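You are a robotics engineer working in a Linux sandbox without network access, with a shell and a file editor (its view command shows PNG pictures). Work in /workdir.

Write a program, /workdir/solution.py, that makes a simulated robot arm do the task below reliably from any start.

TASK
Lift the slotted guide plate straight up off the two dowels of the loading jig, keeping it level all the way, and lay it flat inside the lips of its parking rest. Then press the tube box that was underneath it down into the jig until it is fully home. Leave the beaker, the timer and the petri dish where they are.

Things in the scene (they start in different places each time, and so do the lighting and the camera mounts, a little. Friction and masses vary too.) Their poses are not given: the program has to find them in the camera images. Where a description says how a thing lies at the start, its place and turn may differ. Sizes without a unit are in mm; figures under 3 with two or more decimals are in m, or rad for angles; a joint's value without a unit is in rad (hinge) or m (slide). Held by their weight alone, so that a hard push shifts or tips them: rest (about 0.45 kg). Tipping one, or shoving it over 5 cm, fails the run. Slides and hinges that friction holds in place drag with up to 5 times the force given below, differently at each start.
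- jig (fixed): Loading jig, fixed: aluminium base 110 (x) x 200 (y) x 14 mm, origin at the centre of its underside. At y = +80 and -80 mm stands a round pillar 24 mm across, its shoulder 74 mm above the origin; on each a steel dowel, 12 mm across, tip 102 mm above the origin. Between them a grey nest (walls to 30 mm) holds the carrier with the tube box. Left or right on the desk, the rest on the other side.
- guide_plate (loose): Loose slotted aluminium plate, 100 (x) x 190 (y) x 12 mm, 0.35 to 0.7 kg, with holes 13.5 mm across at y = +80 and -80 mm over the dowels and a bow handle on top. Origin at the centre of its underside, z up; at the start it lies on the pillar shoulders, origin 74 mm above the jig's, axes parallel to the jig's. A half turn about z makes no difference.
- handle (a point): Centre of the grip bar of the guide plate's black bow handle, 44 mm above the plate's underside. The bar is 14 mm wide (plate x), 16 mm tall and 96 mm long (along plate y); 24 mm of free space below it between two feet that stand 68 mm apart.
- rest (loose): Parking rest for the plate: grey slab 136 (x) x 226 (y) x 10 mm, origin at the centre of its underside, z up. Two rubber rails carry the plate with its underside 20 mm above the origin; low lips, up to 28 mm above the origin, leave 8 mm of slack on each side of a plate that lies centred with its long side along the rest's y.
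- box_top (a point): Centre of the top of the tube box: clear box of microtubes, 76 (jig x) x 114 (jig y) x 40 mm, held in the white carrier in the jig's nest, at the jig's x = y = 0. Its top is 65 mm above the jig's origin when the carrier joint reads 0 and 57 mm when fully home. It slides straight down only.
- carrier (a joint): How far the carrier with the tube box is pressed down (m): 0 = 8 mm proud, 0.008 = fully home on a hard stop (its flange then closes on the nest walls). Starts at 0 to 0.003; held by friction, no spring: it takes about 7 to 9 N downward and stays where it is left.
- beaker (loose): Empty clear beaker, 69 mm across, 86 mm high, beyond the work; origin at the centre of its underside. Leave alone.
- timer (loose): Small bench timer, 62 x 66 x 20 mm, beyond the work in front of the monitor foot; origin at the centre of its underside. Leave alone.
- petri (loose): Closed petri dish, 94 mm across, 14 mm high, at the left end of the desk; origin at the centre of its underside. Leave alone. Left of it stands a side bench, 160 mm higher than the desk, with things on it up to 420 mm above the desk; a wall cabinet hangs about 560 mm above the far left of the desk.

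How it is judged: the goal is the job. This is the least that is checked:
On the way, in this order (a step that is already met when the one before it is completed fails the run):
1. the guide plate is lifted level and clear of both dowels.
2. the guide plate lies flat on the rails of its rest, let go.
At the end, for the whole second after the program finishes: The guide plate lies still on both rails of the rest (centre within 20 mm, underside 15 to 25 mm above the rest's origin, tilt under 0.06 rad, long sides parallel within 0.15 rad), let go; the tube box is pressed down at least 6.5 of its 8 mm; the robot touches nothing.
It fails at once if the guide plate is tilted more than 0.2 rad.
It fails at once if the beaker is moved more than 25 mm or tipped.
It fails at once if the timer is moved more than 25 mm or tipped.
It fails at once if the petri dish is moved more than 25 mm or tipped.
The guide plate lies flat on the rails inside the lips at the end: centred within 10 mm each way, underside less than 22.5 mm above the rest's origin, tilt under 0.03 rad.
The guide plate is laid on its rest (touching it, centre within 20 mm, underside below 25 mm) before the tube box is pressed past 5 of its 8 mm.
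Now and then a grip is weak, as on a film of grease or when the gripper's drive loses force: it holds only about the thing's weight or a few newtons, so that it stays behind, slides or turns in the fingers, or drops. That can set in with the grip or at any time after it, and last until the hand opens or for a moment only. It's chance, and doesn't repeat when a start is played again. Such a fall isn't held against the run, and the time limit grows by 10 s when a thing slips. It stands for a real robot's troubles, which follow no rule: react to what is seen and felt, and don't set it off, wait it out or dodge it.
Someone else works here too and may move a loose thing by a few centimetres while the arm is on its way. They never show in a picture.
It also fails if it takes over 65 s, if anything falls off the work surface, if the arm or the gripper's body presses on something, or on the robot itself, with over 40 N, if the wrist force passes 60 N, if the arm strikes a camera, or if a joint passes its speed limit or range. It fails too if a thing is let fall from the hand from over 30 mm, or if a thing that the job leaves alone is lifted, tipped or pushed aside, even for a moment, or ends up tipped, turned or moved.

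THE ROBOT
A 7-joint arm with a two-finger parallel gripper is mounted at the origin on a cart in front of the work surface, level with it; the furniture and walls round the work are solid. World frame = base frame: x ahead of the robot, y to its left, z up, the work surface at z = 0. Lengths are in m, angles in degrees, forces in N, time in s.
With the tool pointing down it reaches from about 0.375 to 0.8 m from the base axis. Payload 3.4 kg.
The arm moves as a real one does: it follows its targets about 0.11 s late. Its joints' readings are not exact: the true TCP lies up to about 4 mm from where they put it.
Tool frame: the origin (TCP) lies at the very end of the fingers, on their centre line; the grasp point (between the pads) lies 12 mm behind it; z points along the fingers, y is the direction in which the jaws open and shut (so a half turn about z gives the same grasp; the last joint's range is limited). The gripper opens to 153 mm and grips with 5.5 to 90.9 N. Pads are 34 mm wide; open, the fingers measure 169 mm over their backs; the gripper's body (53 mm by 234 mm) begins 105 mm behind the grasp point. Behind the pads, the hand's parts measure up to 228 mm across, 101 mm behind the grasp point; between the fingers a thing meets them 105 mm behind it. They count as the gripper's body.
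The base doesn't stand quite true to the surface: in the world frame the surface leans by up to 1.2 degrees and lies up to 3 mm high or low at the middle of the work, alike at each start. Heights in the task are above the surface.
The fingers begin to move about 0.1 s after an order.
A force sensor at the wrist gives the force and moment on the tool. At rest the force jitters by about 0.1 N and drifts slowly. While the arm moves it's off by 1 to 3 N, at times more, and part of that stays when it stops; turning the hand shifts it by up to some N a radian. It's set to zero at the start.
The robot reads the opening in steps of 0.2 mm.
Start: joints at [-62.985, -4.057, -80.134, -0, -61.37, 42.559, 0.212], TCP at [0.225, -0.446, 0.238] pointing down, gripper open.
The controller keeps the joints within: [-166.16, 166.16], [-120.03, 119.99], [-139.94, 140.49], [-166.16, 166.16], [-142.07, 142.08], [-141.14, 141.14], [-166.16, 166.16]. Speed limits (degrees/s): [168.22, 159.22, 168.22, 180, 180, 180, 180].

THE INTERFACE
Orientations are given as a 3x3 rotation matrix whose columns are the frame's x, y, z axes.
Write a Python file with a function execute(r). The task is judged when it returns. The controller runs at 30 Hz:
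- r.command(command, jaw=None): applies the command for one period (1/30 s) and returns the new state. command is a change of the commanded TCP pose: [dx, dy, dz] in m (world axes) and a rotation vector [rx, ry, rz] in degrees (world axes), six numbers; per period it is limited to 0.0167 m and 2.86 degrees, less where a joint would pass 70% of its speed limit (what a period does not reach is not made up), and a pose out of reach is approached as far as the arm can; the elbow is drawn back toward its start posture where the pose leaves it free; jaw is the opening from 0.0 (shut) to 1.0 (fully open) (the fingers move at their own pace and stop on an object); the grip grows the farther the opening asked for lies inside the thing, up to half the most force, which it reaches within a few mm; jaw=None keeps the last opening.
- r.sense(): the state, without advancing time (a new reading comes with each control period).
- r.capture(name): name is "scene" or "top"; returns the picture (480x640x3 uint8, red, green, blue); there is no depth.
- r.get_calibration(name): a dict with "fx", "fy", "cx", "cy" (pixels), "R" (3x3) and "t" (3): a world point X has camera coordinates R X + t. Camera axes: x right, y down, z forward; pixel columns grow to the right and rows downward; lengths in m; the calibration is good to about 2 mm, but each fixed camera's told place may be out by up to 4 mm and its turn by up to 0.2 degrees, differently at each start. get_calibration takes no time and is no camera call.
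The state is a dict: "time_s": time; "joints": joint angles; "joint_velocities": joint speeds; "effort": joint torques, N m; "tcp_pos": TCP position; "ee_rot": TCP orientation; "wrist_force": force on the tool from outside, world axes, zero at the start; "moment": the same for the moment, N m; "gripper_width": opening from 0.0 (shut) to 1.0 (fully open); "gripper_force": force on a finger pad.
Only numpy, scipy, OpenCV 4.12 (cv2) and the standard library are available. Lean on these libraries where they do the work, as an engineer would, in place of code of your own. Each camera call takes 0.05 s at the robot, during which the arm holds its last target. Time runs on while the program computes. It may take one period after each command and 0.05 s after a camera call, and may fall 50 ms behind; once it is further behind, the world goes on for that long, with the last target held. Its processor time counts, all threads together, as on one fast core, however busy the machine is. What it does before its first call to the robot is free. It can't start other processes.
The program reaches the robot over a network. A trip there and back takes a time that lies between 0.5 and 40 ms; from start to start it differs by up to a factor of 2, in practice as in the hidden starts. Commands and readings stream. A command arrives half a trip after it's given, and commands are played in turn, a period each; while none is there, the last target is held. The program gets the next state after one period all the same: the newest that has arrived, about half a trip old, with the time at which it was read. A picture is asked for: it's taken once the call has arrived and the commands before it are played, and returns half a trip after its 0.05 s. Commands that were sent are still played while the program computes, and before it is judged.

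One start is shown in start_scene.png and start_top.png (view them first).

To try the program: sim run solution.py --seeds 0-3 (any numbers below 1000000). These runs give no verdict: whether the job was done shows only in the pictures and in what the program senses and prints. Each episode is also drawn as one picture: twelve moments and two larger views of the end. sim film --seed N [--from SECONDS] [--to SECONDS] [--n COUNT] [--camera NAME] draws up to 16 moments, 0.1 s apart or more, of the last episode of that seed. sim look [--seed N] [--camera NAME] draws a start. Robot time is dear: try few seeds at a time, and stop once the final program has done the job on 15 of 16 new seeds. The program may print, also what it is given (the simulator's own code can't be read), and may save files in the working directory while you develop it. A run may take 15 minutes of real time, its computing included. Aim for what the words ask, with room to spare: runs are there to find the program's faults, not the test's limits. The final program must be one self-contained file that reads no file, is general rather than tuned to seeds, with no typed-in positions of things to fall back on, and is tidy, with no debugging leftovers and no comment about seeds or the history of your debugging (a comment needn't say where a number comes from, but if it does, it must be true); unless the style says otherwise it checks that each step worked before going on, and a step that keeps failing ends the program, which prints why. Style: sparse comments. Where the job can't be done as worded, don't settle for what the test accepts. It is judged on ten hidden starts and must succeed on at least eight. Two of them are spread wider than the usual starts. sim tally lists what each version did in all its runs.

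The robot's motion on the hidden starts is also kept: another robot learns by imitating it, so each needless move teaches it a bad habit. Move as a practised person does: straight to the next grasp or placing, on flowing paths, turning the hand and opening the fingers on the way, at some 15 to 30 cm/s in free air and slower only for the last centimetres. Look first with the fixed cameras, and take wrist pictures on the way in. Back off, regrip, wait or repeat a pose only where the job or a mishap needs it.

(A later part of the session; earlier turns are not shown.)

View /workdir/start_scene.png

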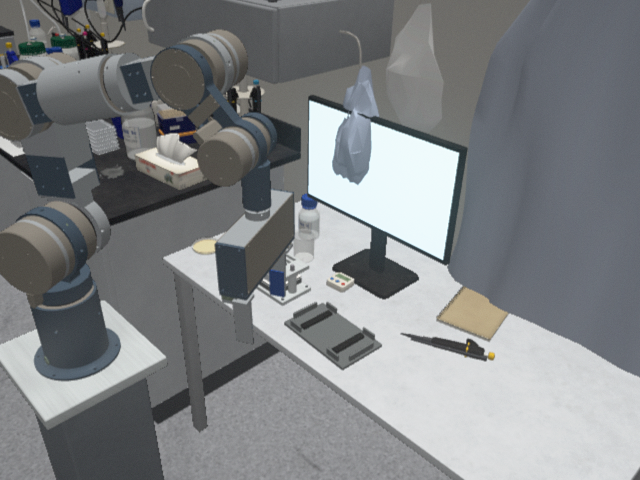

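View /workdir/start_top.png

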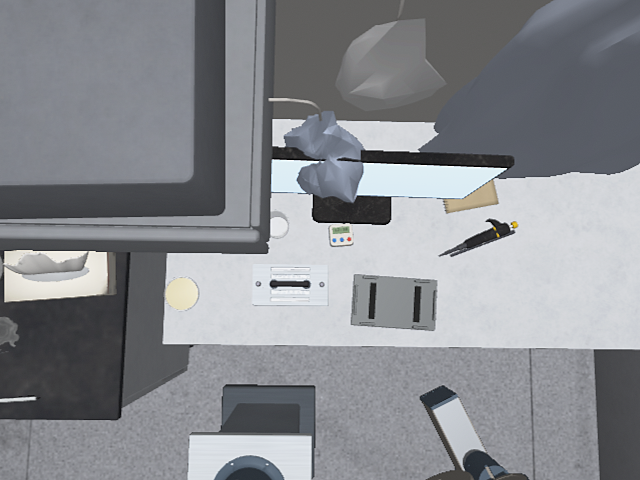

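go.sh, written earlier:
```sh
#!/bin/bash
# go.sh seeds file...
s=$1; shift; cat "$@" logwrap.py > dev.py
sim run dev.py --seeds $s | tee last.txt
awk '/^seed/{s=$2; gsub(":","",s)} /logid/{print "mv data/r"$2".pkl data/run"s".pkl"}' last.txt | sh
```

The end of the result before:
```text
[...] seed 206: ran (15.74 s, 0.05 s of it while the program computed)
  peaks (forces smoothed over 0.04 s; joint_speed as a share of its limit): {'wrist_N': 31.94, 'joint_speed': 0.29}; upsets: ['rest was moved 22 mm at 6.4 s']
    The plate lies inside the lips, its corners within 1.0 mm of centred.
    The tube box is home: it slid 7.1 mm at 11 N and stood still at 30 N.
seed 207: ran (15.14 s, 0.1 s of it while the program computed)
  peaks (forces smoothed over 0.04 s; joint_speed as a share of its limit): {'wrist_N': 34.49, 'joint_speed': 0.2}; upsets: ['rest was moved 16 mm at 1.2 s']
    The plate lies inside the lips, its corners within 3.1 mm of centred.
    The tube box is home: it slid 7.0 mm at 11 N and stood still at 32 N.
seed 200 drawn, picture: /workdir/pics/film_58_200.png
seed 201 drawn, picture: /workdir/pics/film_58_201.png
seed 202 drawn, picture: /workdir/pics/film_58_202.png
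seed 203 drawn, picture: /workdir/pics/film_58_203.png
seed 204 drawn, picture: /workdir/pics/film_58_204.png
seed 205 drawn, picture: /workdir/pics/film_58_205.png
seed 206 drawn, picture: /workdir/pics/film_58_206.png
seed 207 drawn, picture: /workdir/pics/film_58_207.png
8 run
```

```bash
cd /workdir; sim run solution.py --seeds 208-215 | grep -v -E "printed:|drawn"; python3 - <<'E'
import cv2,glob,numpy as np
t=[]
for s in range(200,216):
    im=cv2.imread(glob.glob(f'pics/film_*_{s}.png')[0]); a=cv2.resize(im[860:1040,760:1010],None,fx=2,fy=2,interpolation=2); cv2.putText(a,str(s),(5,350),0,.8,(0,255,255),2); t.append(a)
cv2.imwrite('pics/ends.png',np.vstack([np.hstack(t[i:i+4]) for i in range(0,16,4)]))
E
```

View /workdir/pics/ends.png

View /workdir/pics/film_58_205.png

```text
seed 208: ran (19.74 s, 0.19 s of it while the program computed)
  peaks (forces smoothed over 0.04 s; joint_speed as a share of its limit): {'wrist_N': 33.95, 'joint_speed': 0.25}
    Attempt 1: the plate was not seen to lie inside the lips of its rest.
    The plate lies inside the lips, its corners within 7.4 mm of centred.
    The tube box is home: it slid 6.1 mm at 11 N and stood still at 32 N.
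seed 209: ran (13.51 s)
  peaks (forces smoothed over 0.04 s; joint_speed as a share of its limit): {'wrist_N': 33.69, 'joint_speed': 0.32}
    The plate lies inside the lips, its corners within 1.6 mm of centred.
    The tube box is home: it slid 5.8 mm at 11 N and stood still at 31 N.
seed 210: ran (14.47 s)
  peaks (forces smoothed over 0.04 s; joint_speed as a share of its limit): {'wrist_N': 30.18, 'joint_speed': 0.27}; upsets: ['rest was moved 23 mm at 5.2 s']
    The plate lies inside the lips, its corners within 0.6 mm of centred.
    The tube box is home: it slid 7.4 mm at 10 N and stood still at 28 N.
seed 211: ran (18.52 s, 0.06 s of it while the program computed)
  peaks (forces smoothed over 0.04 s; joint_speed as a share of its limit): {'wrist_N': 34.2, 'joint_speed': 0.25}; upsets: ['rest was moved 22 mm at 9.1 s']
    Attempt 1: the handle slid in the fingers.
    The plate lies inside the lips, its corners within 5.3 mm of centred.
    The tube box is home: it slid 6.9 mm at 11 N and stood still at 25 N.
seed 212: ran (13.62 s, 0.08 s of it while the program computed)
  peaks (forces smoothed over 0.04 s; joint_speed as a share of its limit): {'wrist_N': 30.78, 'joint_speed': 0.23}
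    The plate lies inside the lips, its corners within 1.9 mm of centred.
    The tube box is home: it slid 7.6 mm at 11 N and stood still at 29 N.
seed 213: ran (13.56 s, 0.05 s of it while the program computed)
  peaks (forces smoothed over 0.04 s; joint_speed as a share of its limit): {'wrist_N': 33.71, 'joint_speed': 0.27}
    The plate lies inside the lips, its corners within 1.4 mm of centred.
    The tube box is home: it slid 5.2 mm at 11 N and stood still at 31 N.
seed 214: ran (15.51 s)
  peaks (forces smoothed over 0.04 s; joint_speed as a share of its limit): {'wrist_N': 28.35, 'joint_speed': 0.22}; upsets: ['rest was moved 24 mm at 5.9 s']
    The plate lies inside the lips, its corners within 1.8 mm of centred.
    The tube box is home: it slid 6.2 mm at 11 N and stood still at 28 N.
seed 215: ran (14.72 s, 0.06 s of it while the program computed)
  peaks (forces smoothed over 0.04 s; joint_speed as a share of its limit): {'wrist_N': 32.17, 'joint_speed': 0.2}; upsets: ['rest was moved 25 mm at 1.4 s']
    The plate lies inside the lips, its corners within 3.3 mm of centred.
    The tube box is home: it slid 7.6 mm at 11 N and stood still at 30 N.
8 run
```

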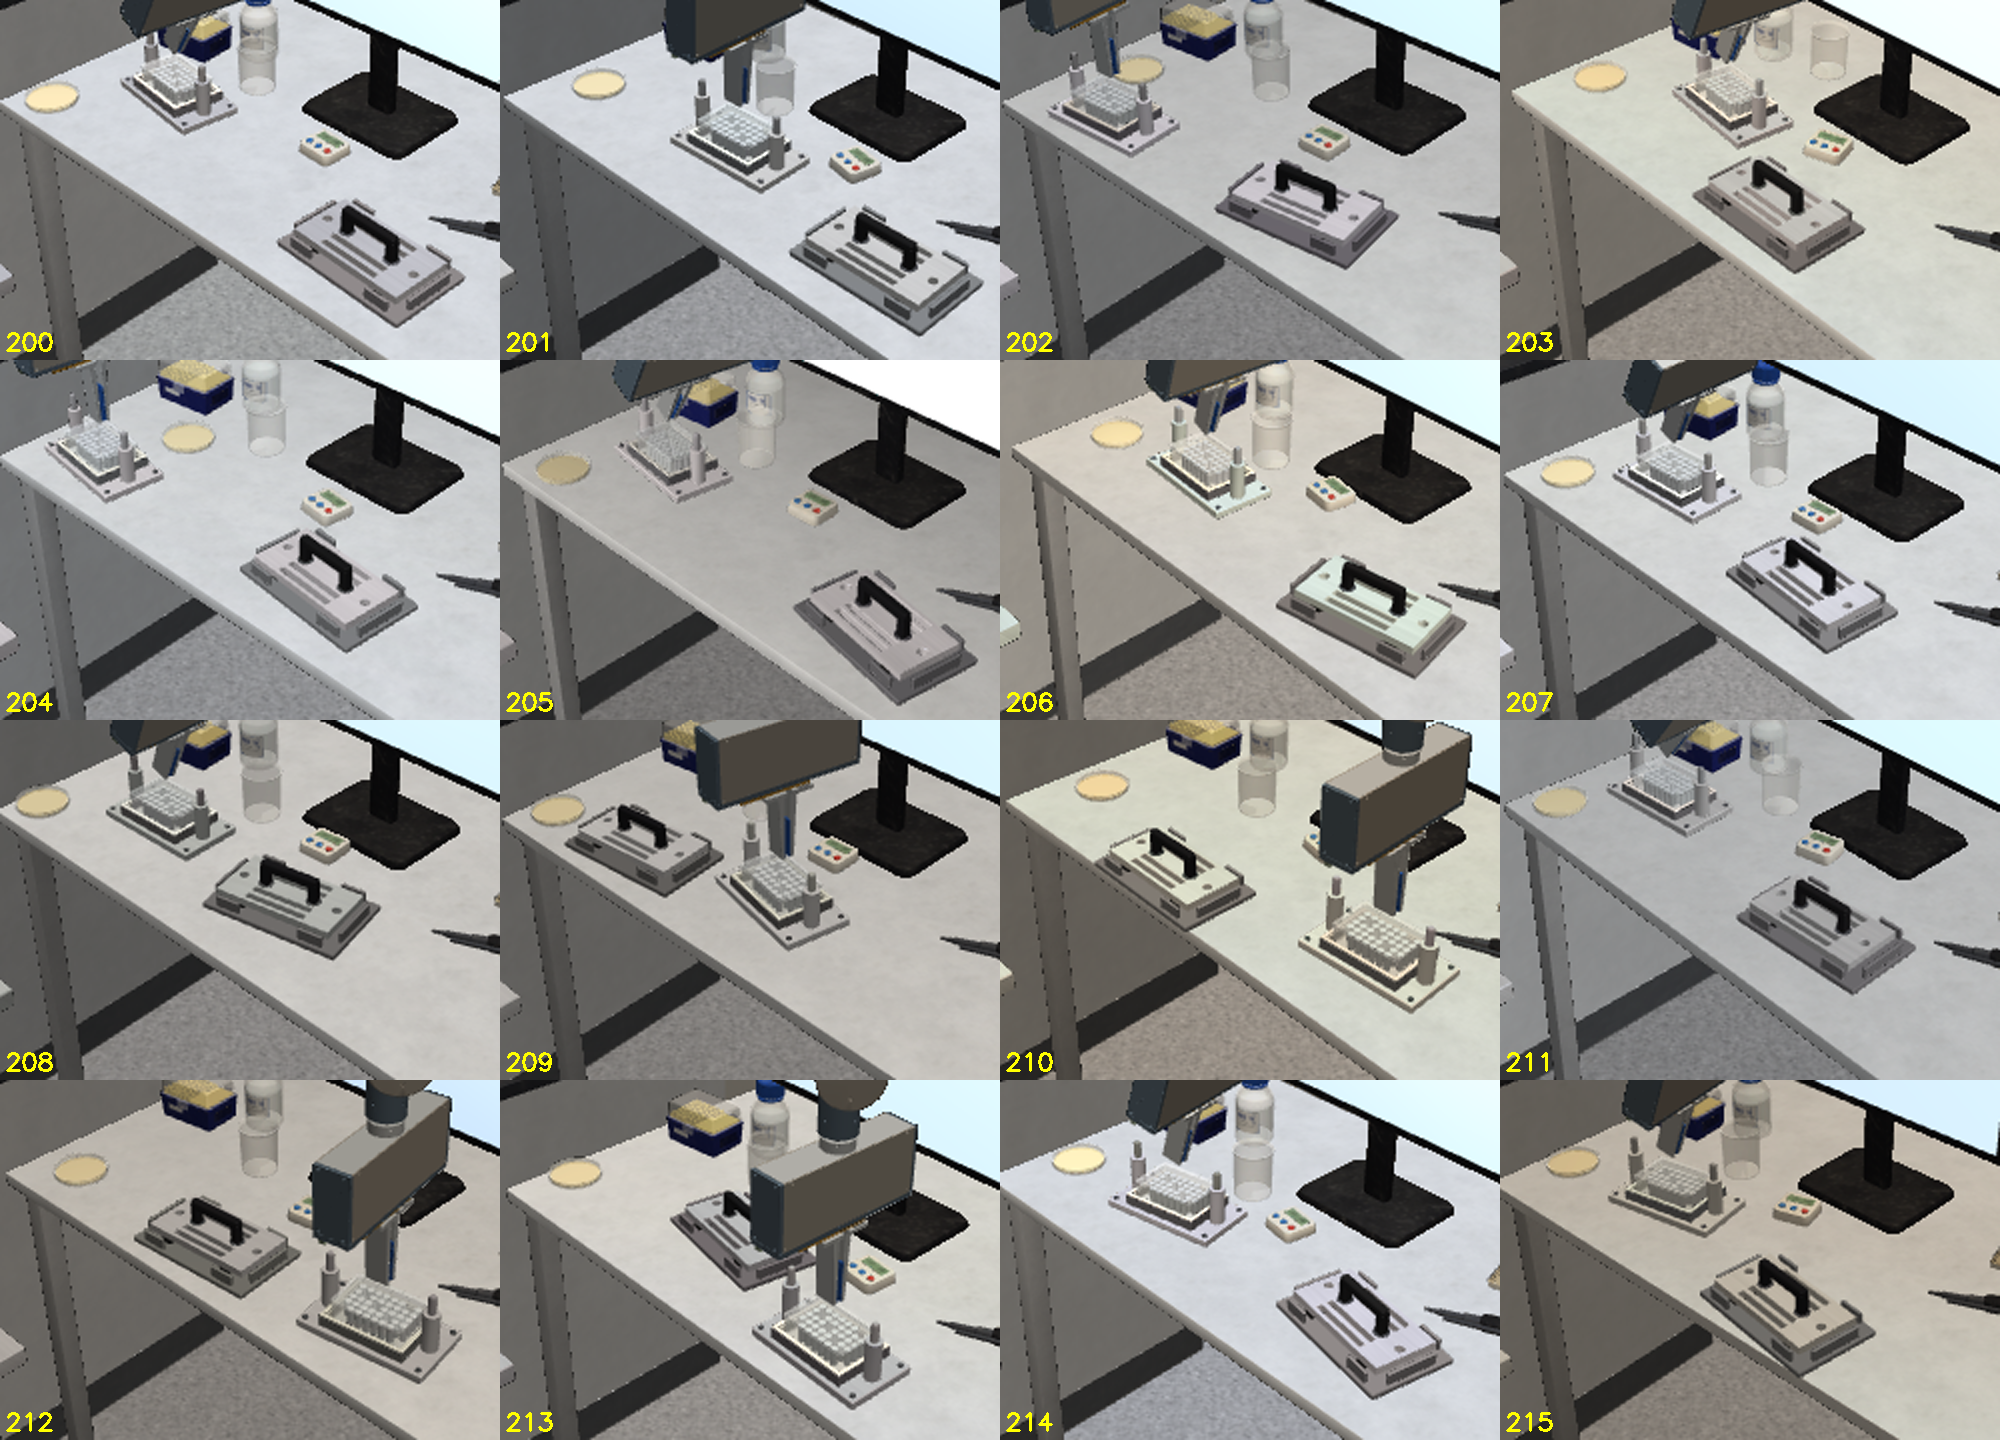

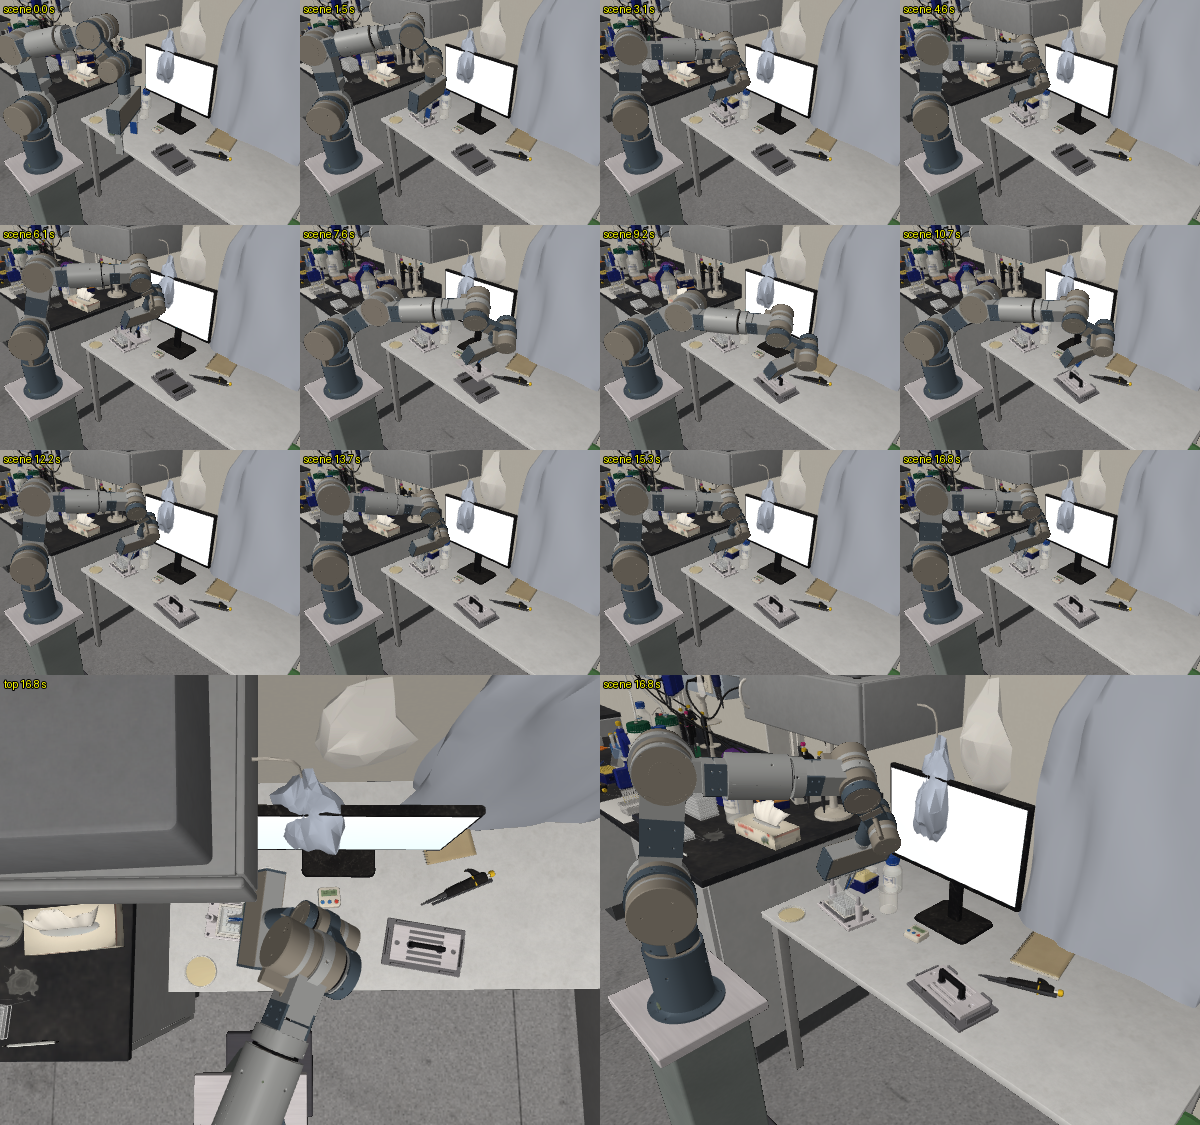

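```bash
cd /workdir; cp solution.py v1.py; ./go.sh 208,211 solution.py trace.py | grep -v -E 'drawn|logid|close_on|press_box'; python3 - <<'E'
import pickle,numpy as np,cv2
o=[]
for s in(208,211):
    I=pickle.load(open(f'data/run{s}.pkl','rb'))['I'];print([(n,round(t,1)) for n,t,_ in I])
    T=[i for i in I if i[0]=='top'][-1][2];S=[i for i in I if i[0]=='scene'][-1][2]
    o.append(np.vstack([cv2.resize(S[270:380,250:410],None,fx=5,fy=5,interpolation=2),cv2.resize(T[240:340,290:450],None,fx=5,fy=5,interpolation=2)]))
cv2.imwrite('pics/z.png',np.hstack(o)[...,::-1])
E
```

View /workdir/pics/z.png

```text
seed 208: ran (19.9 s, 0.35 s of it while the program computed)
  peaks (forces smoothed over 0.04 s; joint_speed as a share of its limit): {'wrist_N': 34.36, 'joint_speed': 0.25}
  printed:
       fit top plate (554.6,-11.6,h74.0,r[-0.  -0.   1.1]) 0.96
       fit top rest (531.2,-310.0,h0.0,r[-0.  -0.  11.2]) 1.0
       fit top rest (531.2,-310.0,h0.0,r[-0.  -0.  11.2]) 1.0
       fit scn rest (540.8,-306.1,h-0.0,r[-0.  -0.  11.3]) 0.85
    reach_handle t=3.3 Fmax=2 off=[0. 0. 0.] tw=0.00 lean 23
       fit scn rest (531.3,-310.0,h0.0,r[-0.  -0.  11.3]) 0.84
       fit scn plate (525.7,-310.1,h64.0,r[-0.  -0.  10.6]) 0.79
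       fit scn rest (532.1,-309.4,h-0.0,r[-0.  -0.  11.2]) 0.88
    carry_to_rest t=8.3 Fmax=9 off=[ 0.8 -0.1  0. ] tw=-0.30 DZ 0.531 -0.310 0.1
    reach_box t=10.9 Fmax=2 off=[ 0.8 -0.1  0. ] tw=-0.30 
       fit top plate (528.7,-307.8,h20.0,r[-0.  -0.  10.6]) 0.47
       fit top plate (534.9,-339.8,h20.0,r[-0.  -0.  11.7]) 0.43
       fit top rest (531.4,-310.2,h-0.0,r[-0.  -0.  11.1]) 0.61
       fit scn plate (526.3,-311.4,h20.0,r[-0.  -0.   8.9]) 0.75
       fit scn plate (528.0,-310.0,h20.0,r[-0.  -0.   9.1]) 0.6
       fit scn rest (532.0,-309.6,h-0.0,r[-0. -0. 11.]) 0.69
    Attempt 1: the plate was not seen to lie inside the lips of its rest.
       fit top rest (539.8,-353.1,h0.0,r[-0.  -0.  11.1]) 0.44
       fit top rest (522.7,-266.2,h0.0,r[-0.  -0.  11.1]) 0.51
       fit top rest (531.3,-310.0,h0.0,r[-0.  -0.  11.1]) 0.61
       fit scn rest (532.0,-309.7,h0.0,r[-0. -0. 11.]) 0.5
       fit scn rest (542.3,-359.9,h0.0,r[-0.  -0.  11.1]) 0.33
       fit top plate (528.4,-307.8,h35.0,r[-0.  0. 11.]) 0.95
       loose (528.6,-309.0,h18.7,r[ 0.1  0.3 11. ]) 0.82
    find_plate_again t=13.6 Fmax=2 off=[ 0.8 -0.1  0. ] tw=-0.30 
    reach_box t=16.2 Fmax=2 off=[ 0.8 -0.1  0. ] tw=-0.30 
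       fit top plate (527.4,-308.3,h18.6,r[ 0.1  0.3 12.6]) 0.48
       fit top plate (534.7,-340.0,h18.7,r[ 0.1  0.3 11.8]) 0.41
       fit top rest (531.4,-310.2,h0.0,r[-0.  -0.  11.1]) 0.61
       fit scn plate (527.4,-310.1,h18.7,r[0.1 0.3 9.2]) 0.78
       fit scn plate (545.5,-292.4,h18.7,r[0.1 0.3 9.8]) 0.22
       fit scn rest (532.0,-309.5,h0.0,r[-0.  -0.  11.1]) 0.69
    The plate lies inside the lips, its corners within 7.7 mm of centred.
    The tube box is home: it slid 6.1 mm at 11 N and stood still at 32 N.
seed 211: ran (16.27 s, 0.06 s of it while the program computed)
  peaks (forces smoothed over 0.04 s; joint_speed as a share of its limit): {'wrist_N': 27.27, 'joint_speed': 0.25}; upsets: ['rest was moved 22 mm at 6.9 s']
  printed:
       fit top plate (589.2,49.8,h74.0,r[-0.  -0.   3.6]) 0.98
       fit top rest (508.1,-384.4,h-0.0,r[-0.   0.   1.6]) 0.97
       fit top rest (508.1,-384.4,h-0.0,r[-0.  -0.   1.6]) 0.97
       fit scn rest (508.1,-384.0,h0.0,r[-0.   0.   1.8]) 0.7
       fit scn rest (492.8,-384.5,h-0.0,r[-0.  -0.   2.2]) 0.43
    reach_handle t=3.5 Fmax=2 off=[0. 0. 0.] tw=0.00 lean 37
       fit scn rest (508.1,-384.4,h-0.0,r[-0.   0.   1.8]) 0.72
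       fit scn plate (504.6,-391.1,h63.8,r[-0.   0.   1.4]) 0.52
       fit scn rest (529.6,-374.6,h0.0,r[-0.  -0.   1.7]) 0.7
       fit scn rest (531.1,-427.1,h-0.0,r[-0.  -0.   1.8]) 0.43
    carry_to_rest t=9.6 Fmax=7 off=[2.3 0.1 0. ] tw=-0.01 DZ 0.530 -0.375 -0.0
    reach_box t=12.7 Fmax=3 off=[2.3 0.1 0. ] tw=-0.01 
       fit top plate (526.1,-369.7,h20.0,r[-0.   0.   1.5]) 0.77
       fit top plate (525.4,-351.2,h20.0,r[-0.   0.   2.2]) 0.58
       fit top rest (528.7,-374.4,h0.0,r[-0.  -0.   1.6]) 0.66
    The plate lies inside the lips, its corners within 5.2 mm of centred.
    The tube box is home: it slid 6.9 mm at 11 N and stood still at 25 N.
2 run
[('top', 0.1), ('scene', 0.2), ('scene', 3.4), ('scene', 7.0), ('top', 11.0), ('scene', 11.0), ('top', 13.7), ('scene', 13.8), ('scene', 13.8), ('top', 16.2), ('scene', 16.3)]
[('top', 0.1), ('scene', 0.2), ('scene', 3.6), ('scene', 7.9), ('top', 12.7)]
```

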